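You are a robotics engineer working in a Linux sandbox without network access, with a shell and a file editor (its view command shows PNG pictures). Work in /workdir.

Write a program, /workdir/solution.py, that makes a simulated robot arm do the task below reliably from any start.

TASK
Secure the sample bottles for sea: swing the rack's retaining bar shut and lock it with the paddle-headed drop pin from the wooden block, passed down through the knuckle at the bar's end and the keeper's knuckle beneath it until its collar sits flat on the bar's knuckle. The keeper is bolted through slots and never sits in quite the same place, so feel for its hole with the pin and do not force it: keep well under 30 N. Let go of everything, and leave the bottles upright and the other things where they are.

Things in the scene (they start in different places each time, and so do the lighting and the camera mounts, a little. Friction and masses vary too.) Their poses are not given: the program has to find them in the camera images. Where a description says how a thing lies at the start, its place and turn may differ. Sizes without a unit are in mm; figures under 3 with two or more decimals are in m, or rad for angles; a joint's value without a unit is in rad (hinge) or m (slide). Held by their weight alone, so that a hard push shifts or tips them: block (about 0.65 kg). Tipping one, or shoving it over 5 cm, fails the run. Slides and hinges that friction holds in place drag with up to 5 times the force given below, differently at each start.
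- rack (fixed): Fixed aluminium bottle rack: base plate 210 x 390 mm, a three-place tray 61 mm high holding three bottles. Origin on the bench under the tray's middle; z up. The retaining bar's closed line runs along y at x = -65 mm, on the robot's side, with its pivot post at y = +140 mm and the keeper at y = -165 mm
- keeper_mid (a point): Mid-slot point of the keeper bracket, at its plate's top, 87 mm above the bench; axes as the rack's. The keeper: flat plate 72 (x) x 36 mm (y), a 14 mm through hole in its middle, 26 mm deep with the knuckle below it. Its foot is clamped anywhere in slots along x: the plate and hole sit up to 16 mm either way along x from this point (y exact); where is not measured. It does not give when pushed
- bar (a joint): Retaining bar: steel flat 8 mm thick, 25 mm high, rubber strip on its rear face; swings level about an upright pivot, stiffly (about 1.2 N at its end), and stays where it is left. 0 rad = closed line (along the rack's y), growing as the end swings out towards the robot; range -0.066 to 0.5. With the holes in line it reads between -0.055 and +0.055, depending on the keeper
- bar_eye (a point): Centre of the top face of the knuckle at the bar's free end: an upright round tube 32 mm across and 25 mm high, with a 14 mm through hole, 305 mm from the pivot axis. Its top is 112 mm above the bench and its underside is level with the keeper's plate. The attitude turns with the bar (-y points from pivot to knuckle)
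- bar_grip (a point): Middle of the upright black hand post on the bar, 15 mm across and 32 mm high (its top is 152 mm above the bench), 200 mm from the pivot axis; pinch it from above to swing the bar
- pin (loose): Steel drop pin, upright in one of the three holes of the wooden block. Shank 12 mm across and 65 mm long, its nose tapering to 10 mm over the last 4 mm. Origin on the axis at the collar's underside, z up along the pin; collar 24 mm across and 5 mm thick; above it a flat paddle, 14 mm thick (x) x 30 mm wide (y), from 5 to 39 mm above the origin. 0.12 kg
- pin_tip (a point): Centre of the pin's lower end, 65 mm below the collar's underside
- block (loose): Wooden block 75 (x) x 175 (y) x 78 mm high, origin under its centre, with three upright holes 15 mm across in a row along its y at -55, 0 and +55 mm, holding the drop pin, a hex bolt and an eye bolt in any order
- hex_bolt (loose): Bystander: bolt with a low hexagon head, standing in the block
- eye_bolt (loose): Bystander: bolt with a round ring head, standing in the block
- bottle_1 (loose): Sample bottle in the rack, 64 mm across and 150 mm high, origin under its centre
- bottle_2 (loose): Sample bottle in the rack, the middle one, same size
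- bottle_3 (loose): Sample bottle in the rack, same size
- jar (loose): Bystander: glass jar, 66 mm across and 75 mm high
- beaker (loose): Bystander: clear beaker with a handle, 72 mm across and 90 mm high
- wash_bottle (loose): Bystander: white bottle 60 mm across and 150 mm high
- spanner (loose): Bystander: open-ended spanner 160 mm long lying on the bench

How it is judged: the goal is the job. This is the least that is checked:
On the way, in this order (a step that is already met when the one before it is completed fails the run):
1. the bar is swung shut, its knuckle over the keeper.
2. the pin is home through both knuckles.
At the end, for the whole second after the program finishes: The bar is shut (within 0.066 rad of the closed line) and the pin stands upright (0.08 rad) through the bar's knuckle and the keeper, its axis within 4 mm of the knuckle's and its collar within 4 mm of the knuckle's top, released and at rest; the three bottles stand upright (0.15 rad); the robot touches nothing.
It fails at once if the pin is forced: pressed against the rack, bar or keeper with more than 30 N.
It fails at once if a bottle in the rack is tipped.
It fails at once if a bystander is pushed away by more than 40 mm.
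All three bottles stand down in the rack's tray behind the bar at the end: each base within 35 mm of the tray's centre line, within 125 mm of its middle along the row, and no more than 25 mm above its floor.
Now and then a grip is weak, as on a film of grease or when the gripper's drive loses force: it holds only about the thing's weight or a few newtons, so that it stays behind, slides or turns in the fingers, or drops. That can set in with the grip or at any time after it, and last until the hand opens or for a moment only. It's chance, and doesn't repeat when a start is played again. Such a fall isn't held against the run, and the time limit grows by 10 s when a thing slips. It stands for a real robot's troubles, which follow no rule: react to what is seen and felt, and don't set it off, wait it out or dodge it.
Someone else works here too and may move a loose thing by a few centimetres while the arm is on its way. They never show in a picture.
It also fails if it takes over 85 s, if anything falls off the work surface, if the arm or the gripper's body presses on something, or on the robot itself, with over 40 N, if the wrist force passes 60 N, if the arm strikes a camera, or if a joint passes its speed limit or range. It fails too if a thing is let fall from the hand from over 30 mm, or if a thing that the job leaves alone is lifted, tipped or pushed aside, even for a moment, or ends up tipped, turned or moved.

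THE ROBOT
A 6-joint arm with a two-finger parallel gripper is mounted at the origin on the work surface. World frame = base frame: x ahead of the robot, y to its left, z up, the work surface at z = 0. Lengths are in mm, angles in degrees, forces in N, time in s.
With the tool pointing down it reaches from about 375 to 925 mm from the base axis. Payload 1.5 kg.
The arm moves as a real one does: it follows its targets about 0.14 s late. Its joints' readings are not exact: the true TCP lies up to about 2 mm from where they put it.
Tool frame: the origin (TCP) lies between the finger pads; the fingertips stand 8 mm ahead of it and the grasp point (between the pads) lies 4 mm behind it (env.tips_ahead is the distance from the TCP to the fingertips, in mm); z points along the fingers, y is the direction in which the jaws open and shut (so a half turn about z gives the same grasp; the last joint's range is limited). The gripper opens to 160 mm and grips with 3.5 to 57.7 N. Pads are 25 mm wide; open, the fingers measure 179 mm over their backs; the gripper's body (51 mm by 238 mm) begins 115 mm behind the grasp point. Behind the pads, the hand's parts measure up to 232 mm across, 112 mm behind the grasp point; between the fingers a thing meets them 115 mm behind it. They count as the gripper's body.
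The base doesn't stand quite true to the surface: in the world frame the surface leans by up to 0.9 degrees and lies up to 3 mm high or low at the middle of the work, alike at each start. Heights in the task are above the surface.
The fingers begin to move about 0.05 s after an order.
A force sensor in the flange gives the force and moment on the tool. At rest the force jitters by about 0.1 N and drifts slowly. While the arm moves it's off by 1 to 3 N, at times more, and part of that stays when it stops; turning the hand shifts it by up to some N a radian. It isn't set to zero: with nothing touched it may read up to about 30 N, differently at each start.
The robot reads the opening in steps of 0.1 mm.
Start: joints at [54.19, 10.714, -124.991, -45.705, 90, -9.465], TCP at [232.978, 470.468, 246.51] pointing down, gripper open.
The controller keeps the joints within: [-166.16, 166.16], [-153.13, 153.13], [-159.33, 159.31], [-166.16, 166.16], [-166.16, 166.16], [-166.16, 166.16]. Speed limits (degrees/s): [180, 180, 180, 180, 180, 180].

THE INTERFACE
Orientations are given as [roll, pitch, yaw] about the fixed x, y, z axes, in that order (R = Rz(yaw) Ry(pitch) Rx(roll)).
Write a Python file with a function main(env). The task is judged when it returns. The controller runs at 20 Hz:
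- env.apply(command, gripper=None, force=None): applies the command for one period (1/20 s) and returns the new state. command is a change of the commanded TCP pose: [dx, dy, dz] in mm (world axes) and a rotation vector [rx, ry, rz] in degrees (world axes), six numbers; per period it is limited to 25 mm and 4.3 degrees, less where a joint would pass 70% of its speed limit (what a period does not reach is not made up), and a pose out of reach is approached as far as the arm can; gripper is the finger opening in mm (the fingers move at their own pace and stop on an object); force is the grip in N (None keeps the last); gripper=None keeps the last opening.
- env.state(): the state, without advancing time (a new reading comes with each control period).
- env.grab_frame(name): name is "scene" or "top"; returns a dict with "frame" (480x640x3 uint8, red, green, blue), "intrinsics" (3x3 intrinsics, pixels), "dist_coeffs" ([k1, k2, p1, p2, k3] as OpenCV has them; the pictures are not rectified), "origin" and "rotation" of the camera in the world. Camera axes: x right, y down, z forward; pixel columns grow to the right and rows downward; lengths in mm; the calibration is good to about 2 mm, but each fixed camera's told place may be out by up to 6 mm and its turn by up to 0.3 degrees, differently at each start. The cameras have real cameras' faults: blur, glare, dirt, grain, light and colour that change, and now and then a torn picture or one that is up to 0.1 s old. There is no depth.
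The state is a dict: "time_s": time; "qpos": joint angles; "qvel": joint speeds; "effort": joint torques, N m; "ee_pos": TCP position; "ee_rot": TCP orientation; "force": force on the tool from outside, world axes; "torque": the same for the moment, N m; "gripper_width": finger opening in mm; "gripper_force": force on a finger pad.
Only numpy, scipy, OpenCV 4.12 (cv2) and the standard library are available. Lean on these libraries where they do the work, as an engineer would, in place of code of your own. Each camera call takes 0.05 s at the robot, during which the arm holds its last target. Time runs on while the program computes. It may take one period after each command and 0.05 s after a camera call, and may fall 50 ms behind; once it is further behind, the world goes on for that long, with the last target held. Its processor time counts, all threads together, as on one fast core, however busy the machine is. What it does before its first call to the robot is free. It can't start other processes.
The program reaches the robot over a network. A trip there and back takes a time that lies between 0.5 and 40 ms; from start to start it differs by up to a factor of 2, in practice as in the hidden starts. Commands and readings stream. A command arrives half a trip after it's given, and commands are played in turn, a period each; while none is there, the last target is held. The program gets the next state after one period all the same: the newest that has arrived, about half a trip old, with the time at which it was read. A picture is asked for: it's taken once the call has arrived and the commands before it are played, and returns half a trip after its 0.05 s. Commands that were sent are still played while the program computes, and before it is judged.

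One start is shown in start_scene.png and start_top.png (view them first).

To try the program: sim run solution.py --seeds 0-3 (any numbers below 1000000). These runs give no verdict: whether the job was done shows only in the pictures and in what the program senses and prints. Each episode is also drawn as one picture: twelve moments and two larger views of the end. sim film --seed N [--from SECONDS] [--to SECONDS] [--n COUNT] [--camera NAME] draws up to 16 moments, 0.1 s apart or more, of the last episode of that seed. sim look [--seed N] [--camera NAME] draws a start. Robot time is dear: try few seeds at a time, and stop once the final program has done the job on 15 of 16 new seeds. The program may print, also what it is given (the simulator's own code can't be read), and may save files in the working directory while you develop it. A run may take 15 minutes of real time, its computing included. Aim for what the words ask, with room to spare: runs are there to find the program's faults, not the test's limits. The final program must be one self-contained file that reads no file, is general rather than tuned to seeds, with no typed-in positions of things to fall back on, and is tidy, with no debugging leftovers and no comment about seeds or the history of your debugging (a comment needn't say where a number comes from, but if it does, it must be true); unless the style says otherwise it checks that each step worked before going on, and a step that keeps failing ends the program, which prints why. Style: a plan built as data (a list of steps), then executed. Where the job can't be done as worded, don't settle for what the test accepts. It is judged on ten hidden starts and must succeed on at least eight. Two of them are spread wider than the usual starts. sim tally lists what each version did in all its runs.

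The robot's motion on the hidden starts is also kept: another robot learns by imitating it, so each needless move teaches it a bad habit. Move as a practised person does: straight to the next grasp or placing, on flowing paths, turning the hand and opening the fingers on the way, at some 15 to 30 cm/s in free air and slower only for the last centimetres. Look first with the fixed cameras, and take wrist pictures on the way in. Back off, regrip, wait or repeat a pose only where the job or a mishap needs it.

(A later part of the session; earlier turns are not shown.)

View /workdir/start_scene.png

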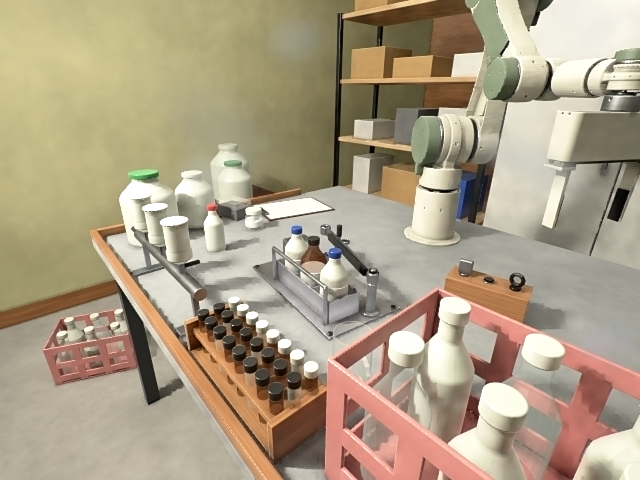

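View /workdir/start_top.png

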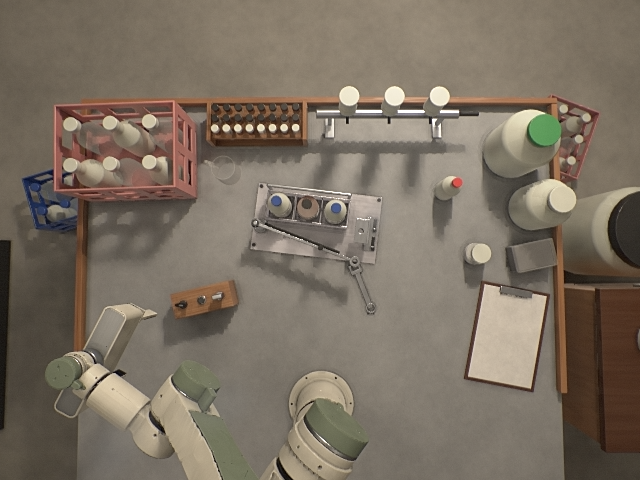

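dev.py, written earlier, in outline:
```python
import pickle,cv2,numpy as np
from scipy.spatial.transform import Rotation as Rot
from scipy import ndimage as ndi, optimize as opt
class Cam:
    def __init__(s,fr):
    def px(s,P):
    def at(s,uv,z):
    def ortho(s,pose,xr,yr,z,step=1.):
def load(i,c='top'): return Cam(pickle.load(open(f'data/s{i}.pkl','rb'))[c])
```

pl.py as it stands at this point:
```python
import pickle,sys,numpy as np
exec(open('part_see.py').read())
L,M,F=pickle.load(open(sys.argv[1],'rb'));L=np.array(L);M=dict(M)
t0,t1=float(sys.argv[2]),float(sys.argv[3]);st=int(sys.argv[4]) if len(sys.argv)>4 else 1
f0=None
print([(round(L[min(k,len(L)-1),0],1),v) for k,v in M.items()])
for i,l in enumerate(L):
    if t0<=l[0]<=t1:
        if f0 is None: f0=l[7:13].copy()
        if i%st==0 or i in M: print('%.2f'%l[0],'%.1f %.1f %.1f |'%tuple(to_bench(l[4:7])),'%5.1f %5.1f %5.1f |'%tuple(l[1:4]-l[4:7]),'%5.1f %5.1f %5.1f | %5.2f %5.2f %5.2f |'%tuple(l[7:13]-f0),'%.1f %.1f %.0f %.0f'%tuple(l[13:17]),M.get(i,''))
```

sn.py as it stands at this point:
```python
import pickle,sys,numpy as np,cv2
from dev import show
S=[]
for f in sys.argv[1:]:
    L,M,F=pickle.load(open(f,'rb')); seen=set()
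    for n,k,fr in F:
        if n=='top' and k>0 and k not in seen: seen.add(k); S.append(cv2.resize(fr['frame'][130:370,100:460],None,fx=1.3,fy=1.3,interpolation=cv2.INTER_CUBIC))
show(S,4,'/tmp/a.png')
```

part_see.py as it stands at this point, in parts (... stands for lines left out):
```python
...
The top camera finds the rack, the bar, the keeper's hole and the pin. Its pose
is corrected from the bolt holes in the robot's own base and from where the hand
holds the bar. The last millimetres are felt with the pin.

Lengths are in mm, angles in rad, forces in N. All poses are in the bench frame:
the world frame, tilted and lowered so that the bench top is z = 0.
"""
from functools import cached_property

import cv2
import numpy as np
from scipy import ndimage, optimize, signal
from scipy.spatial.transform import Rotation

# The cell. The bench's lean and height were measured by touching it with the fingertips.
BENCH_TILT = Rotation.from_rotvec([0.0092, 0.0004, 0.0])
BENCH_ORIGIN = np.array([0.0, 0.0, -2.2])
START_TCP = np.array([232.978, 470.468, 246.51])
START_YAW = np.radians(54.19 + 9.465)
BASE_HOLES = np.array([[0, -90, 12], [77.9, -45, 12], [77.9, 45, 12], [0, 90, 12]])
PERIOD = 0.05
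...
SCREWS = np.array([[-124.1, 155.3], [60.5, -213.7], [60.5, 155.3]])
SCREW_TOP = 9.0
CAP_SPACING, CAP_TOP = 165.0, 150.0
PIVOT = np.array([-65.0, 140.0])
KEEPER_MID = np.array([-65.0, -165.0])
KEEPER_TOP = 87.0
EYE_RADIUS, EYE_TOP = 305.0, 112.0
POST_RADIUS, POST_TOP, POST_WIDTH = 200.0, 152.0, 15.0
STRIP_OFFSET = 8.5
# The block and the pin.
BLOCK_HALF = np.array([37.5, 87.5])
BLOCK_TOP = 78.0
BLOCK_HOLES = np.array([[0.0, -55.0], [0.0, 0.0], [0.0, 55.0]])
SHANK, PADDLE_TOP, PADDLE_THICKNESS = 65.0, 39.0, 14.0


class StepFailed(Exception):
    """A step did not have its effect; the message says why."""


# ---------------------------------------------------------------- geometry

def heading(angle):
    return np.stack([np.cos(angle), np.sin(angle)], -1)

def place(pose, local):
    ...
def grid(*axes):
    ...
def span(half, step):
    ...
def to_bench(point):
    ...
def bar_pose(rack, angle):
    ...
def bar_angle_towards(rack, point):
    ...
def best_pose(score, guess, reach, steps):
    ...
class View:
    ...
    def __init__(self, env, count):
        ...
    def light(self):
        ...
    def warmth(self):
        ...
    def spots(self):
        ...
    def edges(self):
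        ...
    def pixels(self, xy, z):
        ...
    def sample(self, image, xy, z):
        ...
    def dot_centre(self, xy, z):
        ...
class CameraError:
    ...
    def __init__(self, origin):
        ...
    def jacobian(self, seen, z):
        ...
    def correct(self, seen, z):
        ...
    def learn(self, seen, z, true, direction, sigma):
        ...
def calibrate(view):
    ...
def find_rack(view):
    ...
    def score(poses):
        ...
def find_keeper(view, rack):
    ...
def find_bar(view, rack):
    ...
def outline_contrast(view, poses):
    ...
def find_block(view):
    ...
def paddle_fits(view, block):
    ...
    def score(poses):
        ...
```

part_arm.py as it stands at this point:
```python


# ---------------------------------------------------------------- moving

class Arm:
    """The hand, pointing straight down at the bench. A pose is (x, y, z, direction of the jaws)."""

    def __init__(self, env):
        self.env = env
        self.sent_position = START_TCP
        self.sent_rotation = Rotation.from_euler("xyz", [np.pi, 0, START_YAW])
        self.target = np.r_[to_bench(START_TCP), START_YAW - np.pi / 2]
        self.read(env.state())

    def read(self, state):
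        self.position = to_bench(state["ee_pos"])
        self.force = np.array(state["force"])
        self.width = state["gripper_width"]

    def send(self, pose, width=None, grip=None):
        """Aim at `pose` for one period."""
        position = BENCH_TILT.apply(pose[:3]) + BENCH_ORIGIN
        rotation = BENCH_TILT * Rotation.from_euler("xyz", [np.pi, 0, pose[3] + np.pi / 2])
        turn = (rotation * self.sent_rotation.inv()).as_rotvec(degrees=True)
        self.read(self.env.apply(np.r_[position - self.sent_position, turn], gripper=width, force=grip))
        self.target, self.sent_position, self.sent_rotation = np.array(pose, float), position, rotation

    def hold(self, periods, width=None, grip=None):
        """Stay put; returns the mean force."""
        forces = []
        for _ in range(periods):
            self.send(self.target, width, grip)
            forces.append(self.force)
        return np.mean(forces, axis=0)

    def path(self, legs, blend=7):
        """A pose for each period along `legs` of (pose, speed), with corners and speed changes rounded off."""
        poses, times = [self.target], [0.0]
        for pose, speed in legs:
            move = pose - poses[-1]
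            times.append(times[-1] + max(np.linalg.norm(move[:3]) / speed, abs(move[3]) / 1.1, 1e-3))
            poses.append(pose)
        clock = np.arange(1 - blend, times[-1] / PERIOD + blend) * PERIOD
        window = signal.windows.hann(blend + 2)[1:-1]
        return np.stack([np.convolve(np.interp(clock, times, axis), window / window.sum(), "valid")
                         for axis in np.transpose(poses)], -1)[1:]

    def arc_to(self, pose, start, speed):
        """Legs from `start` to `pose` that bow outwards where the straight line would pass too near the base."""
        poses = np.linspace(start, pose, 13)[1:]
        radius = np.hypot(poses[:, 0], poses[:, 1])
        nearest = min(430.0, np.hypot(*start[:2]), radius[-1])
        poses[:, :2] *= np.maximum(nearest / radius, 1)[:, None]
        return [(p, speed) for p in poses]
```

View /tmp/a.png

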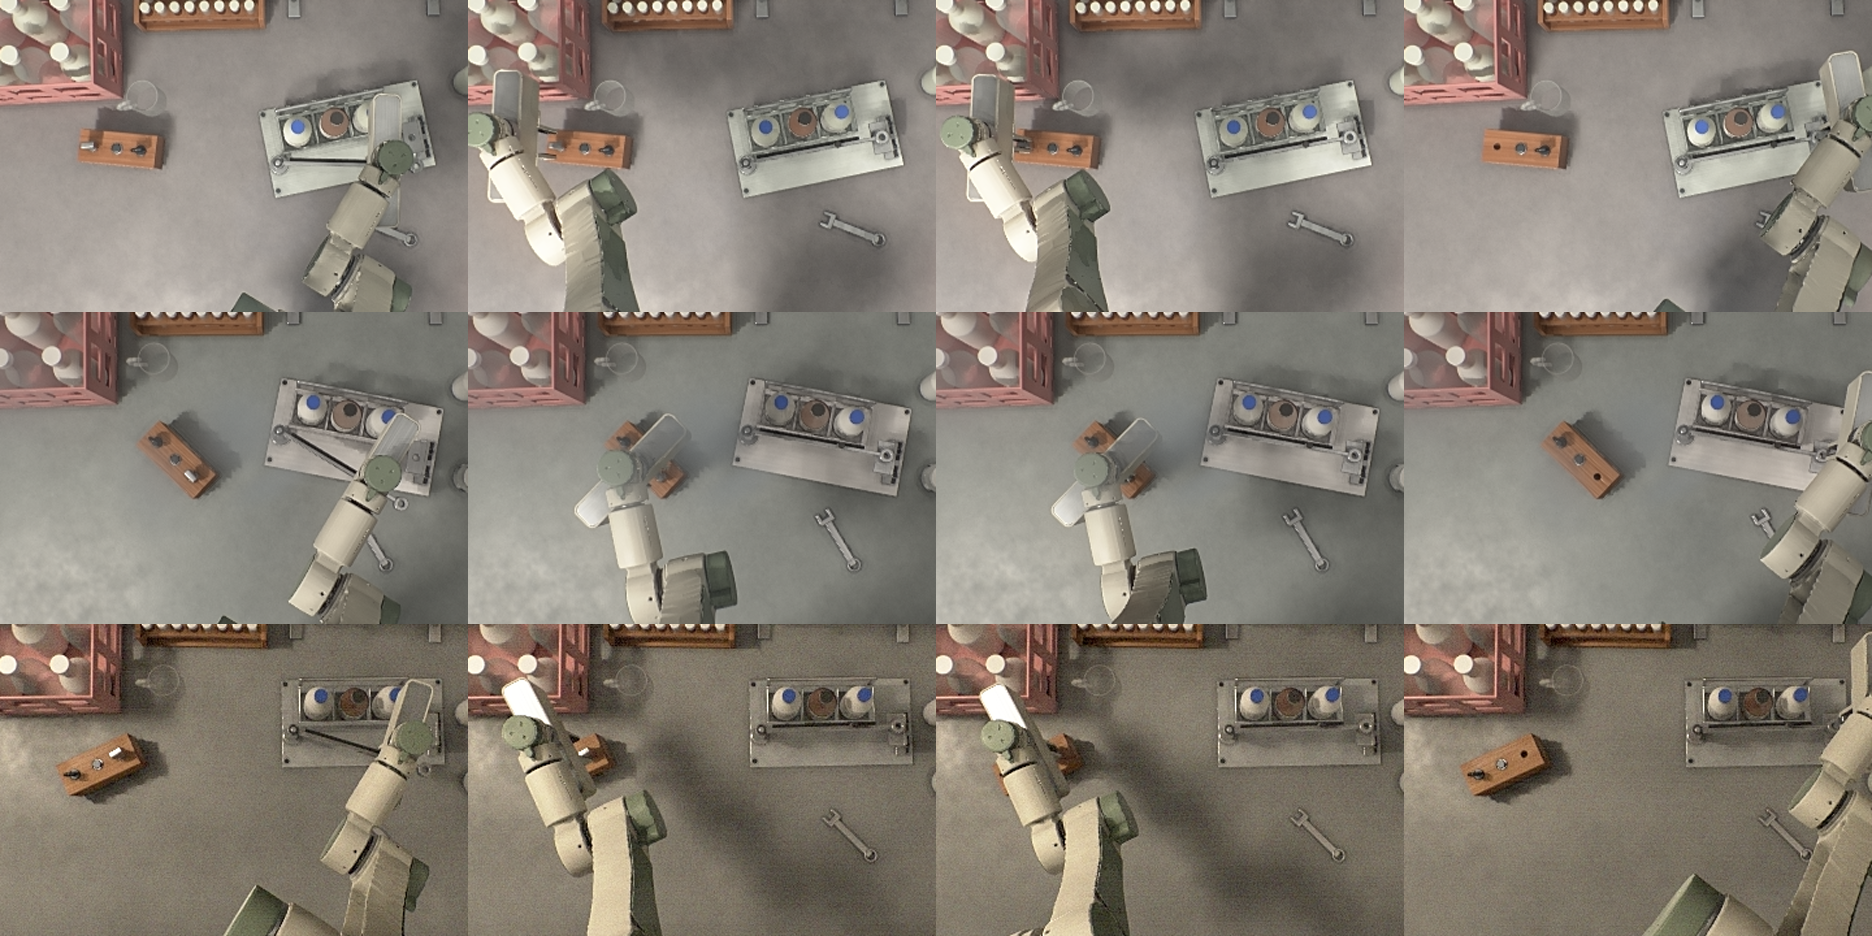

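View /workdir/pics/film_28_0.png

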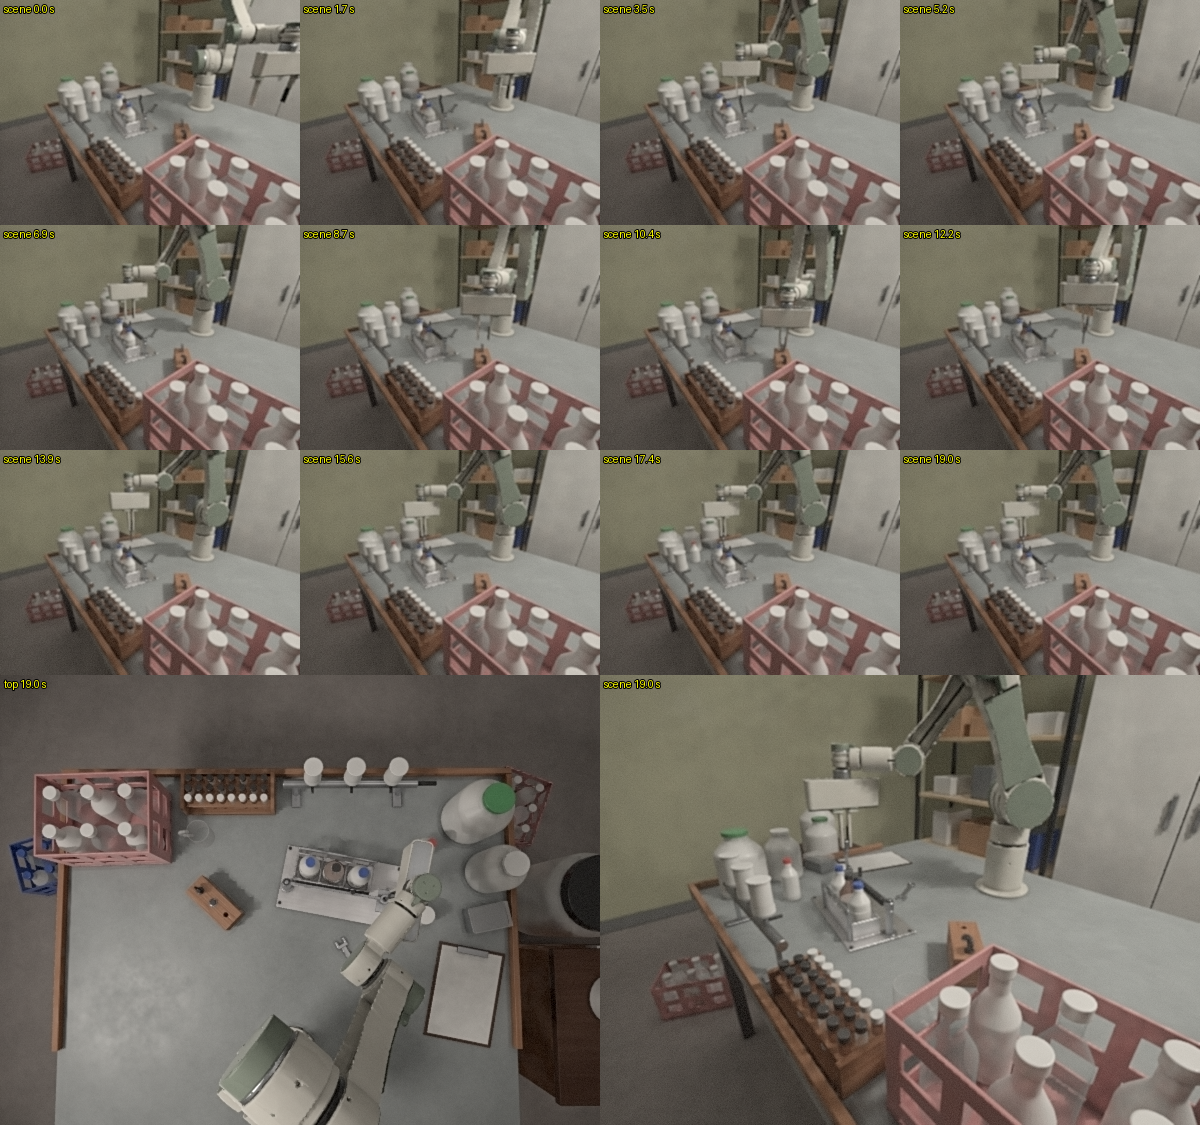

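```bash
cd /workdir; python3 pl.py logs/19229043.pkl 9.3 15.7 2; python3 pl.py logs/19229043.pkl 3.8 6.8 3;python3 pl.py logs/19229300.pkl 3.8 7 3; cat > z.py <<'E'
import pickle,sys,numpy as np,cv2
from dev import show
exec(open('part_see.py').read())
class E:
    def __init__(s,f): s.f=list(f)
    def grab_frame(s,n): return s.f.pop(0)
S=[];T=[]
for f in sys.argv[1:]:
    L,M,F=pickle.load(open(f,'rb'))
    ks=sorted({k for n,k,fr in F if n=='scene'})
    for k in ks:
      for nm in('top','scene'):
        fr=[x for n,kk,x in F if n==nm and kk==k][0]; v=View(E([fr]),1); p=to_bench(L[k-1][4:7]); u=v.pixels(p[:2],p[2]-40)
        o=cv2.resize(cv2.getRectSubPix(v.rgb,(60,60),tuple(u)),None,fx=4,fy=4,interpolation=cv2.INTER_CUBIC)
        for dz in(0,-85): cv2.circle(o,tuple(np.round((v.pixels(p[:2],p[2]+dz)-u+30)*4).astype(int)),2,(0,255,0),-1)
        S.append(o)
show(S,8,'/tmp/a.png')
E
python3 z.py logs/*.pkl
```

View /tmp/a.png

```text
[(np.float64(0.4), 'topost'), (np.float64(3.7), 'pinch'), (np.float64(4.9), 'swing'), (np.float64(6.3), 'release'), (np.float64(6.4), 'topin'), (np.float64(9.8), 'pinch2'), (np.float64(11.1), 'lift'), (np.float64(14.6), 'approach'), (np.float64(15.9), 'press'), (np.float64(16.4), 'push')]
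9.38 463.6 191.9 134.6 |  -1.4  -0.3 -14.6 |  -0.1  -0.1   0.0 | -0.00 -0.02  0.01 | 45.0 0.0 45 20 
9.47 462.7 191.6 124.9 |  -0.7  -0.0 -14.8 |  -0.1  -0.7  -0.4 | -0.02 -0.01  0.01 | 45.0 0.0 45 20 
9.57 462.3 191.4 114.5 |  -0.2   0.1 -12.4 |   0.2  -0.2  -1.2 | -0.01  0.01  0.01 | 45.0 0.0 45 20 
9.68 461.8 191.2 105.1 |   0.2   0.2  -6.6 |   0.3  -0.9  -0.6 | -0.02 -0.02  0.00 | 45.0 0.0 45 20 
9.78 461.2 191.1 99.0 |   0.7   0.3  -1.0 |  -0.4  -0.2  -1.7 | -0.02 -0.01 -0.01 | 45.0 0.0 45 20 
9.82 461.4 191.1 97.9 |   0.6   0.2   0.1 |   0.0  -0.3  -1.6 | -0.01 -0.01  0.00 | 45.0 0.0 45 20 pinch2
9.88 461.7 191.3 97.8 |   0.3   0.1   0.2 |  -0.4  -0.1  -1.1 | -0.00 -0.01 -0.00 | 45.0 0.0 45 20 
9.97 462.5 191.5 98.4 |  -0.5  -0.1  -0.4 |  -0.6  -0.2  -0.6 | -0.01 -0.03  0.01 | 45.0 0.0 45 20 
10.07 462.3 191.5 98.3 |  -0.3  -0.1  -0.3 |  -0.6  -0.3  -0.7 | -0.02  0.01  0.01 | 42.7 0.0 28 30 
10.18 462.2 191.4 98.2 |  -0.2  -0.1  -0.2 |  -0.2  -0.3  -0.8 | -0.02 -0.01  0.00 | 30.1 0.0 26 30 
10.28 462.2 191.5 98.3 |  -0.2  -0.1  -0.3 |  -0.3  -0.5  -0.7 | -0.01 -0.01 -0.00 | 25.4 0.0 22 30 
10.38 462.1 191.4 98.3 |  -0.2  -0.1  -0.3 |  -0.2  -0.3  -0.8 | -0.01 -0.01  0.00 | 22.2 0.0 20 30 
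10.47 462.1 191.4 98.3 |  -0.1  -0.1  -0.3 |  -0.2  -0.5  -0.8 | -0.01 -0.01  0.00 | 19.2 0.0 16 30 
10.57 462.1 191.4 98.3 |  -0.1  -0.1  -0.3 |  -0.4  -0.3  -0.8 | -0.01 -0.01  0.00 | 16.1 0.0 14 30 
10.68 462.1 191.4 98.3 |  -0.1  -0.1  -0.3 |  -0.3  -0.3  -0.8 | -0.01  0.00  0.01 | 13.9 30.0 10 30 
10.78 462.1 191.4 98.2 |  -0.1  -0.1  -0.2 |  -0.5  -0.3  -0.2 | -0.03  0.09  0.01 | 13.9 30.0 0 30 
10.88 462.2 191.5 98.2 |  -0.2  -0.1  -0.2 |  -0.6  -0.4   0.4 | -0.03  0.10  0.00 | 13.9 30.0 0 30 
11.06 462.2 191.5 98.2 |  -0.2  -0.1  -0.1 |  -0.6  -0.6   0.8 | -0.05  0.14  0.01 | 13.9 30.0 0 30 lift
11.11 462.2 191.5 98.2 |  -0.2  -0.1   0.7 |  -0.9  -0.4   0.8 | -0.05  0.13  0.00 | 13.9 30.0 0 30 
11.21 462.1 191.4 98.3 |  -0.1  -0.1   5.7 |   0.3   0.3  -1.3 |  0.04 -0.12 -0.00 | 13.9 30.0 0 30 
11.31 460.2 191.1 99.8 |   1.8   0.2  13.2 |  -0.0  -0.1  -4.1 |  0.10 -0.16 -0.00 | 13.9 30.0 0 30 
11.41 460.2 191.1 107.3 |   1.8   0.2  15.7 |   0.2  -1.1  -4.6 | -0.02 -0.03  0.00 | 13.9 30.0 0 30 
11.51 460.8 191.3 117.7 |   1.2  -0.1  15.3 |   0.0  -0.2  -4.0 | -0.00 -0.04 -0.00 | 13.9 30.0 0 30 
11.61 460.9 191.5 128.0 |   1.1  -0.2  15.0 |  -0.8  -0.5  -2.8 | -0.01 -0.02  0.01 | 13.9 30.0 0 30 
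11.71 460.7 191.5 138.0 |   1.2  -0.3  15.0 |  -0.4  -0.5  -2.7 | -0.01 -0.03 -0.00 | 13.9 30.0 0 30 
11.81 460.6 191.6 148.0 |   1.4  -0.3  16.0 |  -0.6  -0.4  -2.8 | -0.02 -0.03 -0.00 | 13.9 30.0 0 30 
11.91 460.1 191.5 158.1 |   1.9  -0.3  20.8 |   0.6  -0.3  -2.8 | -0.01 -0.03  0.00 | 13.9 30.0 0 30 
12.01 459.2 191.4 170.4 |   2.8  -0.3  27.6 |  -0.4  -0.9  -4.8 | -0.02 -0.02  0.00 | 13.9 30.0 0 30 
12.11 459.0 191.6 187.3 |   3.0  -0.5  30.7 |  -0.1  -0.3  -3.6 |  0.00 -0.02  0.00 | 13.9 30.0 0 30 
12.21 459.5 191.7 207.2 |   2.7  -2.2  29.7 |  -0.1  -1.1  -2.4 | -0.00 -0.03  0.00 | 13.9 30.0 0 30 
12.31 459.9 191.1 227.1 |   3.1 -12.3  22.0 |  -0.1   0.6  -2.5 |  0.08 -0.01  0.00 | 13.9 30.0 0 30 
12.41 461.3 185.2 243.8 |   3.5 -29.0   9.0 |  -1.4   2.9  -1.8 |  0.19 -0.00 -0.01 | 13.9 30.0 0 30 
12.51 463.0 168.4 252.3 |   4.0 -39.8   0.8 |  -1.5   3.5  -2.6 |  0.14  0.04  0.01 | 13.9 30.0 0 30 
12.61 465.0 143.3 254.3 |   4.3 -42.6  -1.0 |  -1.3   2.5  -1.9 |  0.04 -0.01 -0.01 | 13.9 30.0 0 30 
12.71 466.4 115.6 253.9 |   5.1 -42.9  -0.3 |  -1.5  -0.9  -2.3 |  0.02  0.02  0.00 | 13.9 30.0 0 30 
12.81 468.7 87.8 254.0 |   5.0 -42.9  -0.2 |  -1.7   1.0  -2.6 |  0.03 -0.01  0.00 | 13.9 30.0 0 30 
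12.91 471.0 60.0 254.3 |   4.9 -43.0  -0.3 |  -1.1   0.3  -3.5 |  0.02  0.00  0.00 | 13.9 30.0 0 30 
13.01 473.2 32.2 254.5 |   4.9 -43.2  -0.2 |  -0.6  -0.9  -2.6 |  0.04 -0.04  0.01 | 13.9 30.0 0 30 
13.11 474.7 4.7 254.5 |   5.7 -43.5   0.0 |  -1.6   2.0  -3.0 |  0.05  0.02  0.01 | 13.9 30.0 0 30 
13.21 477.1 -23.1 254.8 |   5.5 -43.7  -0.2 |  -1.2   0.3  -2.3 |  0.05  0.01  0.00 | 13.9 30.0 0 30 
13.31 479.5 -50.9 255.1 |   5.4 -43.8  -0.2 |  -1.6   0.6  -3.3 |  0.04  0.03  0.00 | 13.9 30.0 0 30 
13.41 481.8 -78.7 255.2 |   5.3 -44.0  -0.1 |  -1.3   1.4  -3.0 |  0.06  0.04  0.00 | 13.9 30.0 0 30 
13.51 484.1 -106.4 255.4 |   5.3 -44.1  -0.0 |  -2.8   2.1  -3.0 |  0.05  0.04  0.01 | 13.9 30.0 0 30 
13.61 486.4 -134.2 255.5 |   5.2 -44.2   0.1 |  -3.0   1.3  -3.6 |  0.05  0.04  0.01 | 13.9 30.0 0 30 
13.71 488.7 -162.0 255.7 |   5.1 -44.4   0.2 |  -3.8   0.9  -3.0 |  0.04  0.03  0.00 | 13.9 30.0 0 30 
13.81 491.0 -189.8 255.8 |   5.0 -44.5   0.3 |  -4.3   0.0  -2.1 |  0.05  0.05  0.01 | 13.9 30.0 0 30 
13.91 493.4 -217.5 255.9 |   4.9 -44.6   0.4 |  -4.0  -0.1  -2.4 |  0.05  0.06  0.01 | 13.9 30.0 0 30 
14.01 495.7 -245.3 255.9 |   4.6 -41.2  -0.7 |  -4.0   0.5  -1.4 |  0.05  0.05  0.01 | 13.9 30.0 0 30 
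14.11 498.0 -271.9 255.7 |   3.3 -27.5  -5.6 |  -3.3  -0.0  -1.2 | -0.06  0.05  0.01 | 13.9 30.0 0 30 
14.21 499.5 -291.0 252.7 |   2.0 -10.8 -11.5 |  -3.0  -1.1  -1.3 | -0.15  0.04  0.01 | 13.9 30.0 0 30 
14.31 499.9 -298.4 245.0 |   1.5  -3.4 -12.5 |  -4.3   0.4  -2.0 | -0.03  0.10  0.00 | 13.9 30.0 0 30 
14.41 500.7 -299.9 236.2 |   0.8  -1.9  -8.3 |  -3.0  -0.1  -2.4 |  0.01  0.05  0.01 | 13.9 30.0 0 30 
14.51 500.4 -299.7 228.8 |   1.1  -2.2  -1.8 |  -3.9   0.9  -2.5 |  0.07  0.09  0.01 | 13.9 30.0 0 30 
14.56 500.5 -299.8 227.1 |   0.9  -2.1  -0.2 |  -3.9   0.5  -3.2 |  0.06  0.08  0.01 | 13.9 8.0 0 8 approach
14.61 501.0 -300.3 226.7 |   0.5  -1.6  -0.1 |  -3.9   0.5  -2.8 |  0.06  0.07  0.01 | 13.9 8.0 0 8 
14.71 501.8 -301.3 227.4 |  -0.3  -0.6  -2.8 |  -3.9   0.7  -2.4 |  0.05  0.07  0.01 | 13.9 8.0 0 8 
14.81 502.2 -302.0 226.8 |  -0.8   0.1  -5.8 |  -3.7   1.0  -2.1 |  0.10  0.07  0.02 | 13.9 8.0 0 8 
14.91 501.9 -302.0 223.5 |  -0.4   0.2  -6.5 |  -4.4   0.1  -2.6 |  0.04  0.08  0.01 | 13.9 8.0 0 8 
15.01 501.5 -301.8 218.9 |  -0.0  -0.0  -5.9 |  -4.3   0.3  -2.7 |  0.06  0.08  0.01 | 13.9 8.0 0 8 
15.11 501.4 -301.8 214.7 |   0.1  -0.0  -5.7 |  -4.1   1.0  -2.0 |  0.05  0.07  0.02 | 13.9 8.0 0 8 
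15.21 501.5 -301.9 210.8 |   0.0   0.1  -5.5 |  -4.1   0.4  -2.2 |  0.06  0.07  0.01 | 13.9 8.0 0 8 
15.31 501.4 -301.9 206.9 |   0.0   0.1  -4.1 |  -4.2   0.5  -2.7 |  0.04  0.06  0.02 | 13.9 8.0 0 8 
15.41 501.3 -301.8 203.6 |   0.2  -0.1  -1.6 |  -3.8   0.2  -2.2 |  0.05  0.08  0.01 | 13.9 8.0 0 8 
15.64 501.6 -302.1 202.3 |  -0.1   0.2  -0.3 |  -3.6   0.3  -2.4 |  0.05  0.07  0.01 | 13.9 8.0 0 8 
[(np.float64(0.4), 'topost'), (np.float64(3.7), 'pinch'), (np.float64(4.9), 'swing'), (np.float64(6.3), 'release'), (np.float64(6.4), 'topin'), (np.float64(9.8), 'pinch2'), (np.float64(11.1), 'lift'), (np.float64(14.6), 'approach'), (np.float64(15.9), 'press'), (np.float64(16.4), 'push')]
3.90 452.8 -172.9 139.0 |  -0.1   0.8  -1.0 |  -0.2  -0.1  -0.2 |  0.00  0.01 -0.01 | 40.0 0.0 30 20 
4.05 453.0 -172.8 138.9 |  -0.3   0.7  -0.9 |  -0.3   0.1  -0.1 |  0.01  0.00 -0.00 | 29.0 0.0 26 20 
4.20 452.7 -172.3 138.4 |  -0.1   0.2  -0.4 |  -0.2   0.2   0.1 |  0.02  0.02 -0.01 | 23.7 0.0 21 20 
4.35 452.7 -172.2 138.1 |  -0.0   0.1  -0.1 |  -0.1   0.0  -0.0 | -0.00  0.01  0.00 | 19.2 0.0 16 20 
4.50 452.3 -171.9 137.8 |   0.4  -0.2   0.2 |  -2.2   1.3   1.6 |  0.33  0.62  0.00 | 14.8 11.5 12 20 
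4.65 452.3 -171.9 137.8 |   0.4  -0.2   0.2 |  -1.7   1.1   1.9 |  0.24  0.44  0.01 | 14.6 20.0 0 20 
4.88 452.3 -171.9 137.8 |   0.5  -0.3   0.2 |  -2.3   1.2   2.3 |  0.30  0.54  0.01 | 14.6 20.0 0 20 swing
4.93 452.3 -171.9 137.8 |   1.1  -0.7   0.2 |  -2.3   1.3   2.5 |  0.30  0.57  0.01 | 14.6 20.0 0 20 
5.08 453.2 -172.5 137.8 |   7.4  -4.2   0.2 |  -3.3   1.5   3.2 |  0.35  0.68 -0.03 | 14.6 20.0 0 20 
5.23 460.8 -176.8 137.8 |  11.7  -5.9   0.1 |  -3.3   0.8   3.1 |  0.33  0.73 -0.00 | 14.6 20.0 0 20 
5.38 472.5 -182.7 137.8 |  12.4  -5.4   0.2 |  -4.1   2.3   3.7 |  0.42  0.75  0.01 | 14.6 20.0 0 20 
5.53 484.9 -188.0 137.8 |  12.6  -4.6   0.2 |  -4.0   1.9   5.0 |  0.48  0.75  0.03 | 14.6 20.0 0 20 
5.68 497.7 -192.4 137.8 |  12.7  -3.8   0.2 |  -4.1   3.0   6.1 |  0.55  0.76  0.04 | 14.6 20.0 0 20 
5.83 510.5 -195.9 137.8 |   8.7  -2.4   0.2 |  -4.4   2.1   5.1 |  0.60  0.74  0.05 | 14.6 20.0 0 20 
5.98 519.1 -197.8 137.8 |   1.4  -0.8   0.2 |  -4.3   3.0   6.0 |  0.65  0.68  0.09 | 14.6 20.0 0 20 
6.13 520.9 -198.1 137.8 |  -0.4  -0.4   0.2 |  -5.2   3.0   5.7 |  0.65  0.70  0.05 | 14.6 20.0 0 20 
6.28 520.9 -198.1 137.8 |  -0.5  -0.4   0.2 |  -5.3   3.0   5.5 |  0.62  0.68  0.04 | 14.6 20.0 40 20 release
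6.43 520.2 -198.0 137.0 |   0.3  -0.5   1.3 |  -2.9   0.6  -0.3 |  0.05  0.07  0.00 | 33.2 0.0 45 20 topin
6.58 519.7 -197.8 137.1 |   0.8  -0.8  10.5 |  -2.7   0.4  -0.8 |  0.05  0.05 -0.01 | 44.3 0.0 45 20 
6.73 519.1 -197.4 146.8 |   1.4  -1.3  23.2 |  -2.8   0.1  -1.3 |  0.04  0.06 -0.00 | 45.0 0.0 45 20 
[(np.float64(0.5), 'topost'), (np.float64(4.0), 'pinch'), (np.float64(5.2), 'swing'), (np.float64(6.5), 'release'), (np.float64(6.6), 'topin'), (np.float64(10.8), 'pinch2'), (np.float64(12.0), 'lift'), (np.float64(16.2), 'approach'), (np.float64(17.6), 'press'), (np.float64(18.7), 'push')]
3.92 529.9 -218.8 138.8 |   2.3  -0.4  -0.8 |   0.2   0.3  -0.2 |  0.01  0.01 -0.00 | 40.0 0.0 40 20 
3.98 530.5 -219.1 137.9 |   1.7  -0.0   0.1 |  -0.0   0.1  -0.3 | -0.00  0.01 -0.01 | 40.0 0.0 40 20 pinch
4.08 531.7 -219.8 138.4 |   0.5   0.6  -0.4 |   0.6  -0.5   0.1 | -0.01  0.00 -0.01 | 40.0 0.0 40 20 
4.22 532.0 -219.7 138.6 |   0.2   0.5  -0.6 |   0.1  -0.0   0.2 |  0.01  0.03 -0.02 | 37.7 0.0 28 20 
4.38 532.2 -219.4 138.6 |  -0.0   0.3  -0.6 |   0.1  -0.2   0.3 |  0.01  0.01 -0.02 | 27.0 0.0 24 20 
4.53 532.1 -219.2 138.2 |   0.0   0.0  -0.2 |   0.3  -0.1   0.4 | -0.01  0.00 -0.01 | 22.2 0.0 20 20 
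4.67 532.1 -219.1 138.0 |   0.1  -0.0  -0.0 |   0.3  -0.2   0.6 |  0.00  0.01 -0.00 | 17.7 0.0 15 20 
4.83 531.7 -219.0 137.8 |   0.5  -0.1   0.2 |  -4.0   2.1   4.4 |  0.53  1.16  0.01 | 14.6 20.0 10 20 
4.97 531.7 -219.0 137.8 |   0.5  -0.1   0.2 |  -3.3   1.4   3.2 |  0.41  0.95  0.01 | 14.6 20.0 0 20 
5.16 531.7 -219.0 137.8 |   0.6  -0.1   0.2 |  -4.3   1.8   4.8 |  0.48  1.16  0.02 | 14.6 20.0 0 20 swing
5.26 531.8 -219.1 137.8 |   2.9  -0.7   0.2 |  -4.4   2.0   5.3 |  0.51  1.24  0.02 | 14.6 20.0 0 20 
5.41 534.7 -219.9 137.8 |  10.6  -2.5   0.2 |  -6.4   2.9   5.2 |  0.52  1.32 -0.02 | 14.6 20.0 0 20 
5.56 545.0 -222.3 137.8 |  13.6  -2.5   0.2 |  -6.8   2.9   5.7 |  0.54  1.34 -0.01 | 14.6 20.0 0 20 
5.71 558.2 -224.6 137.8 |  13.8  -1.6   0.2 |  -4.4   2.1   6.3 |  0.60  1.38  0.02 | 14.6 20.0 0 20 
5.86 571.7 -226.1 137.8 |  13.6  -0.8   0.2 |  -6.2   1.3   6.9 |  0.64  1.43  0.03 | 14.6 20.0 0 20 
6.01 585.0 -226.6 137.8 |   9.4  -0.3   0.2 |  -5.8   2.8   6.8 |  0.67  1.44  0.05 | 14.6 20.0 0 20 
6.16 593.9 -226.5 137.8 |   1.9  -0.4   0.2 |  -5.0   3.5   7.5 |  0.69  1.40  0.08 | 14.6 20.0 0 20 
6.31 595.8 -226.4 137.8 |   0.0  -0.5   0.2 |  -5.4   3.2   7.5 |  0.69  1.40  0.06 | 14.6 20.0 0 20 
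6.46 595.8 -226.4 137.8 |  -0.0  -0.5   0.2 |  -5.4   3.0   7.5 |  0.69  1.40  0.04 | 14.6 20.0 40 20 release
6.61 595.7 -226.4 137.2 |   0.1  -0.5   1.1 |  -0.0  -0.2  -0.6 | -0.05  0.03 -0.01 | 33.2 0.0 45 20 topin
6.76 595.3 -226.3 137.2 |   0.5  -0.7  10.4 |   0.8   0.1  -0.8 | -0.06  0.01 -0.01 | 44.3 0.0 45 20 
6.91 594.4 -225.8 146.4 |   1.4  -1.3  23.5 |  -0.6   0.5  -0.7 | -0.06  0.03 -0.01 | 45.0 0.0 45 20
```

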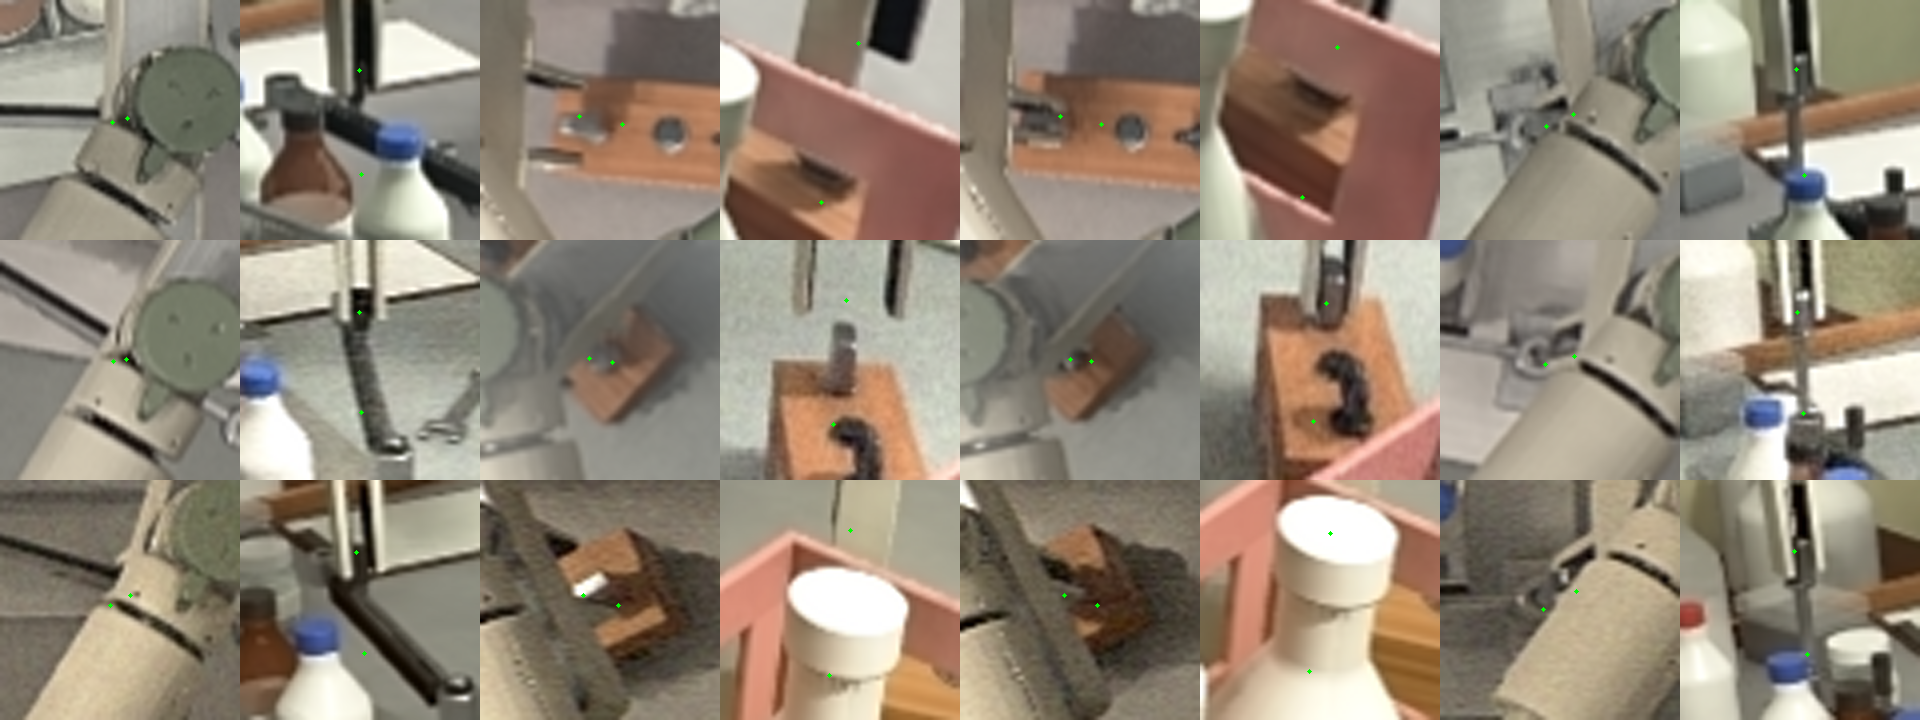

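```bash
cd /workdir; sed -i 's/^SCREWS = .*/SCREWS = np.array([[-124.8, 155.3], [59.8, -213.7], [59.8, 155.3]])/; s/^STRIP_OFFSET = .*/STRIP_OFFSET = 7.8/' part_see.py
python3 - <<'E'
s=open('part_see.py').read()
s=s.replace('''from functools import cached_property
''','''from collections import Counter, deque, namedtuple
from functools import cached_property
''')
s=s.replace('''

class StepFailed''','''
# How the job is done.
FAST, NEAR, SWING = 280.0, 120.0, 90.0      # mm/s: free air, last centimetres, swinging the bar
POST_GRIP, FIRM_GRIP, LIGHT_GRIP = 20.0, 40.0, 6.0
OPENING = 46.0
POST_HEIGHT = 138.0                         # TCP height on the hand post
PIN_HOLD = 18.0                             # TCP height above the underside of the collar
CLEAR_HEIGHT = 190.0                        # what hangs lowest clears the bottles and the post
TOUCH, SLIDE_PRESS, TOO_HARD = 3.0, 3.5, 18.0


class StepFailed''',1)
open('part_see.py','w').write(s)
E
cat > part_arm.py <<'E'


# ---------------------------------------------------------------- moving

class Arm:
    """The hand, pointing straight down at the bench. A pose is (x, y, z, direction of the jaws)."""

    def __init__(self, env):
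        self.env = env
        self.sent_position = START_TCP
        self.sent_rotation = Rotation.from_euler("xyz", [np.pi, 0, START_YAW])
        self.target = np.r_[to_bench(START_TCP), START_YAW - np.pi / 2]
        self.readings = deque(maxlen=5)
        self.read(env.state())
        self.tare()

    def read(self, state):
        self.position = to_bench(state["ee_pos"])
        self.width = state["gripper_width"]
        self.readings.append(np.array(state["force"]))

    def tare(self):
        self.bias = np.median(self.readings, axis=0)

    @property
    def force(self):
        return self.readings[-1] - self.bias

    def send(self, pose, width=None, grip=None):
        """Aim at `pose` for one period."""
        position = BENCH_TILT.apply(pose[:3]) + BENCH_ORIGIN
        rotation = BENCH_TILT * Rotation.from_euler("xyz", [np.pi, 0, pose[3] + np.pi / 2])
        turn = (rotation * self.sent_rotation.inv()).as_rotvec(degrees=True)
        self.read(self.env.apply(np.r_[position - self.sent_position, turn], gripper=width, force=grip))
        self.target, self.sent_position, self.sent_rotation = np.array(pose, float), position, rotation

    def nudge(self, xy, z, grip=None):
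        self.send(self.target + np.r_[xy, z, 0], grip=grip)

    def stop(self):
        """Take back the part of the motion that the arm has not yet made."""
        self.send(np.r_[self.position, self.target[3]])

    def follow(self, legs, width=None, guard=None, blend=8):
        """Run through `legs` of (pose, speed), rounding off the corners. `guard` is called each period."""
        poses, times = [self.target], [0.0]
        for pose, speed in legs:
            move = pose - poses[-1]
            times.append(times[-1] + max(np.linalg.norm(move[:3]) / speed, abs(move[3]) / 1.1, 1e-3))
            poses.append(pose)
        clock = np.arange(2 - blend, times[-1] / PERIOD + blend) * PERIOD
        window = signal.windows.hann(blend + 2)[1:-1]
        for pose in np.transpose([np.convolve(np.interp(clock, times, axis), window / window.sum(), "valid")
                                  for axis in np.transpose(poses)]):
            self.send(pose, width)
            if guard:
                guard()

    def over_to(self, pose, height):
        """Legs that rise to `height`, cross to `pose` and bow outwards rather than pass too near the base."""
        start = np.r_[self.target[:2], max(height, self.target[2]), self.target[3]]
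        poses = np.linspace(start, pose, 13)[1:]
        radius = np.hypot(poses[:, 0], poses[:, 1])
        poses[:, :2] *= np.maximum(min(430.0, np.hypot(*start[:2]), radius[-1]) / radius, 1)[:, None]
        return [(start, 1.5 * NEAR)] + [(p, FAST) for p in poses]

    def limit_force(self, limit, doing):
        if np.linalg.norm(self.force) > limit:
            self.stop()
            raise StepFailed(f"met too much resistance while {doing}")

    def pinch(self, thickness, grip):
        """Close the fingers; true if they end on something of that thickness."""
        for period in range(24):
            before = self.width
            self.send(self.target, 0.0, grip)
            self.limit_force(12, "closing the fingers")
            if period > 3 and before - self.width < 0.15:
                break
        return abs(self.width - thickness) < 2.0

    def release(self):
        """Open the fingers far enough to be clear; they finish opening on the way."""
        clear = min(self.width + 12, OPENING - 2)
        for _ in range(20):
            if self.width > clear:
                return
            self.send(self.target, OPENING, POST_GRIP)
        raise StepFailed("the fingers do not open")
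E
cat > part_job.py <<'E'


# ---------------------------------------------------------------- the job

def spiral(pitch, radius, step):
    """Sideways steps along a spiral out from the start."""
    turn = np.sqrt(np.arange(0, np.pi * radius ** 2 / pitch, step) * 4 * np.pi / pitch)
    return np.diff(heading(turn) * (pitch * turn / (2 * np.pi))[:, None], axis=0)


def sweeps(direction, reaches, step):
    """Sideways steps to and fro along `direction`, turning at each of `reaches`."""
    return np.concatenate([np.tile(np.sign(leg) * step * direction, (int(abs(leg) / step), 1))
                           for leg in np.diff(np.r_[0, reaches])])


class Job:
    """The steps of the plan and what they have found out so far."""

    def __init__(self, env):
        self.env = env
        self.arm = Arm(env)

    # Looking

    def survey(self):
        view = View(self.env, 3)
        self.camera = calibrate(view)
        self.rack = find_rack(view)
        self.keeper = find_keeper(view, self.rack)
        self.shut_angle = bar_angle_towards(self.rack, self.keeper)
        self.bar_angle = find_bar(view, self.rack)
        self.locate_pin(view)

    def locate_pin(self, view):
        self.block, _ = find_block(view)
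        fits = paddle_fits(view, self.block)
        self.hole = int(np.argmax([score for _, score in fits]))
        paddle, score = fits[self.hole]
        if score < 0.25:
            raise StepFailed("the pin is not in the block")
        self.paddle_turn = paddle[2] - self.block[2]

    def on_bar(self, angle, radius, z):
        """Hand pose on the bar at `radius` from the pivot, jaws across it."""
        bar = bar_pose(self.rack, angle)
        return np.r_[self.camera.correct(place(bar, [0, -radius]), EYE_TOP), z, bar[2]]

    def on_pin(self, z):
        """Hand pose on the pin in the block, jaws across the paddle."""
        xy = self.camera.correct(place(self.block, BLOCK_HOLES[self.hole]), BLOCK_TOP)
        return np.r_[xy, z, (self.block[2] + self.paddle_turn + 1.25) % np.pi - 1.25]

    # The bar

    def grip_post(self):
        arm = self.arm
        above, on = (self.on_bar(self.bar_angle, POST_RADIUS, z) for z in (CLEAR_HEIGHT + 10, POST_HEIGHT))
        arm.follow(arm.over_to(above, CLEAR_HEIGHT) + [(on, NEAR)], width=OPENING - 6)
        arm.tare()
        if not arm.pinch(POST_WIDTH, POST_GRIP):
            raise StepFailed("the hand post is not between the fingers")

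    def swing_bar(self):
        arm = self.arm
        poses = [self.on_bar(angle, POST_RADIUS, POST_HEIGHT)
                 for angle in np.linspace(self.bar_angle, self.shut_angle, 8)[1:]]
        arm.follow([(pose, SWING) for pose in poses] + [(poses[-1], 1e-9)],
                   guard=lambda: arm.limit_force(30, "swinging the bar"))
        for _ in range(4):
            arm.send(arm.target)
        self.post_left_at = arm.position[:2]
        if abs(arm.width - POST_WIDTH) > 2.5:
            raise StepFailed("the hand post slipped from the fingers")
        arm.release()

    def check_bar(self, view):
        self.bar_angle = find_bar(view, self.rack)
        bar = bar_pose(self.rack, self.bar_angle)
        if self.post_left_at is not None:
            self.camera.learn(place(bar, [0, -POST_RADIUS]), EYE_TOP, self.post_left_at, heading(bar[2]), 0.5)
        self.post_left_at = None
        print('bar off', round((self.bar_angle - self.shut_angle) * EYE_RADIUS, 1))

    # The pin

    def reach_pin(self):
        arm = self.arm
        arm.follow(arm.over_to(self.on_pin(CLEAR_HEIGHT), CLEAR_HEIGHT) + [(self.on_pin(145), NEAR)], width=OPENING)
        view = View(self.env, 1)
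        self.check_bar(view)

    def grip_pin(self):
        arm = self.arm
        arm.tare()
        grasp = self.on_pin(BLOCK_TOP + PIN_HOLD)
        arm.follow([(grasp, NEAR)], guard=lambda: arm.limit_force(10, "reaching for the pin"), blend=6)
        if not arm.pinch(PADDLE_THICKNESS, FIRM_GRIP):
            raise StepFailed("the paddle is not between the fingers")
        self.pin_aside = (grasp[:2] - arm.position[:2]) @ heading(grasp[3] + np.pi / 2)
        self.pin_length = arm.position[2] - BLOCK_TOP + SHANK

    def check_held(self):
        if self.arm.width < PADDLE_THICKNESS - 3:
            raise StepFailed("the pin slipped from the fingers")

    @property
    def depth(self):
        """How far the pin's tip is below the top of the bar's knuckle."""
        return EYE_TOP + self.pin_length - self.arm.position[2]

    def carry_pin(self):
        arm = self.arm
        eye = self.on_bar(self.bar_angle, EYE_RADIUS - self.pin_aside * -1, EYE_TOP + self.pin_length)
        self.eye0 = eye
        height = CLEAR_HEIGHT + self.pin_length - 10
        out = arm.target + [0, 0, SHANK, 0]
        arm.follow([(out, NEAR)] + arm.over_to(np.r_[eye[:2], height, eye[3]], height) + [(eye + [0, 0, 28, 0], NEAR)],
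                   guard=self.check_held)

    def give_way(self, across=None):
        """A small step that eases the sideways force on the pin, along `across` only if given."""
        force = self.arm.force[:2]
        if across is not None:
            force = (force @ across) * across
        size = np.linalg.norm(force)
        return force / max(size, 1.0) * np.clip(0.05 * (size - 1.0), 0, 0.4)

    def lower(self, depth, speed, grip):
        """Lower the tip to `depth`; false if it comes to rest on something first."""
        arm = self.arm
        while EYE_TOP + self.pin_length - arm.target[2] < depth:
            arm.nudge(self.give_way() if self.depth > 0 else [0, 0], -speed * PERIOD, grip)
            self.check_held()
            if arm.force[2] > TOUCH + 0.25 * np.linalg.norm(arm.force[:2]):
                arm.send(np.r_[arm.target[:2], arm.position[2] - 0.7, arm.target[3]])
                return False
        return True

    def slide(self, steps, across=None):
        """Slide the tip lightly along `steps` until it sinks into a hole."""
        arm = self.arm
        for _ in range(2):
            arm.send(arm.target, grip=FIRM_GRIP)
        levels = [self.depth]
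        for step in steps:
            ease = 0 if across is None else self.give_way(across)
            arm.nudge(step + ease, np.clip(0.06 * (arm.force[2] - SLIDE_PRESS), -0.25, 0.5))
            self.check_held()
            arm.limit_force(TOO_HARD, "feeling for the hole")
            levels.append(self.depth)
            if self.depth > np.median(levels[-15:]) + 0.5:
                arm.send(np.r_[arm.position[:2], arm.target[2:]])
                return
        raise StepFailed("the pin found no hole")

    def enter_knuckle(self):
        arm = self.arm
        steps = iter(spiral(2.8, 10.0, 0.45))
        arm.tare()
        if self.lower(-4, 22, FIRM_GRIP):
            arm.tare()
            free = self.lower(9, 14, FIRM_GRIP)
        else:
            free = False
        while not free:
            print('rim', round(self.depth, 1))
            self.pin_length -= self.depth
            self.slide(steps)
            free = self.lower(9, 14, FIRM_GRIP)
        print('in knuckle', place([0, 0, -self.eye0[3]], arm.position[:2] - self.eye0[:2]).round(1), 'aside', round(self.pin_aside, 1))

    def enter_keeper(self):
        arm = self.arm
        shut = heading(arm.target[3])
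        gap = (self.bar_angle - self.shut_angle) * EYE_RADIUS
        count = int(abs(gap) / 0.6) + 1
        for _ in range(count):
            arm.nudge(shut * gap / count, -0.4)
        self.bar_angle = self.shut_angle
        steps = iter(sweeps(shut, [4, -5, 10, -11, 20, -20], 0.45))
        thickness = EYE_TOP - KEEPER_TOP
        free = self.lower(thickness - 3, 25, LIGHT_GRIP) and self.lower(thickness + 10, 14, LIGHT_GRIP)
        while not free:
            print('keeper', round(self.depth, 1))
            self.slide(steps, heading(arm.target[3] + np.pi / 2))
            free = self.lower(thickness + 10, 14, LIGHT_GRIP)
        print('in keeper', place([0, 0, -self.eye0[3]], arm.position[:2] - self.eye0[:2]).round(1), 'gap', round(gap, 1))

    def seat_pin(self):
        if self.lower(SHANK - 4, 35, LIGHT_GRIP) and self.lower(SHANK + 12, 9, LIGHT_GRIP):
            raise StepFailed("the collar met nothing")
        print('seat', round(self.depth, 1))
        if self.depth < SHANK - 6:
            raise StepFailed("the pin is stuck")

    def let_go(self):
        self.arm.release()
        self.arm.follow([(self.arm.target + [0, 0, 70, 0], 1.5 * NEAR)])


def run(env):
    job = Job(env)
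    for n in 'survey grip_post swing_bar reach_pin grip_pin carry_pin enter_knuckle enter_keeper seat_pin let_go'.split():
        env.mark(n)
        getattr(job, n)()
E
sed -i 's/ + \[(poses\[-1\], 1e-9)\],/,/' part_job.py
cat part_see.py part_arm.py part_job.py part_log.py > exp.py; rm logs/*; sim run exp.py --seeds 0-5
```

```text
seed 0: ran (22.67 s, 0.1 s of it while the program computed)
  peaks (forces smoothed over 0.04 s; joint_speed as a share of its limit): {'wrist_N': 11.13, 'joint_speed': 0.31}
  printed:
    logs/19407510.pkl
    bar off -3.0
    rim 0.7
    rim 5.0
    in knuckle [-1.6  3. ] aside -0.4
    in keeper [-3.8  3.8] gap -3.0
    seat 59.9
seed 1: ran (21.97 s, 0.09 s of it while the program computed)
  peaks (forces smoothed over 0.04 s; joint_speed as a share of its limit): {'wrist_N': 10.61, 'joint_speed': 0.26}
  printed:
    logs/19407743.pkl
    bar off 0.3
    rim 0.8
    in knuckle [-1.2  1.4] aside -0.1
    in keeper [-0.7  1.3] gap 0.3
    seat 64.7
seed 2: ran (23.97 s, 0.09 s of it while the program computed)
  peaks (forces smoothed over 0.04 s; joint_speed as a share of its limit): {'wrist_N': 13.92, 'joint_speed': 0.23}
  printed:
    logs/19408003.pkl
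    bar off -2.4
    rim 6.0
    in knuckle [-0.   0.3] aside -0.0
    keeper 19.8
    in keeper [-3.6  0.2] gap -2.4
    seat 59.8
seed 3: ran (20.67 s, 0.1 s of it while the program computed)
  peaks (forces smoothed over 0.04 s; joint_speed as a share of its limit): {'wrist_N': 13.25, 'joint_speed': 0.28}
  printed:
    logs/19407359.pkl
    bar off -1.7
    in knuckle [-0.  -0.2] aside -0.1
    keeper 30.6
    in keeper [-0.4 -0.2] gap -1.7
    seat 65.4
seed 4: ran (21.55 s, 0.07 s of it while the program computed)
  peaks (forces smoothed over 0.04 s; joint_speed as a share of its limit): {'wrist_N': 11.35, 'joint_speed': 0.21}
  printed:
    logs/19434319.pkl
    bar off 1.9
    in knuckle [ 0.  -0.2] aside -0.0
    in keeper [1.7 0.1] gap 1.9
    seat 65.5
seed 5: ran (22.82 s, 0.1 s of it while the program computed)
  peaks (forces smoothed over 0.04 s; joint_speed as a share of its limit): {'wrist_N': 9.83, 'joint_speed': 0.23}
  printed:
    logs/19434453.pkl
    bar off 0.6
    rim 0.8
    in knuckle [2.  1.6] aside 0.0
    keeper 24.6
    in keeper [-0.5  1.3] gap 0.6
    seat 64.6
seed 0 drawn, picture: /workdir/pics/film_34_0.png
seed 1 drawn, picture: /workdir/pics/film_34_1.png
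seed 2 drawn, picture: /workdir/pics/film_34_2.png
seed 3 drawn, picture: /workdir/pics/film_34_3.png
seed 4 drawn, picture: /workdir/pics/film_34_4.png
seed 5 drawn, picture: /workdir/pics/film_34_5.png
6 run
```

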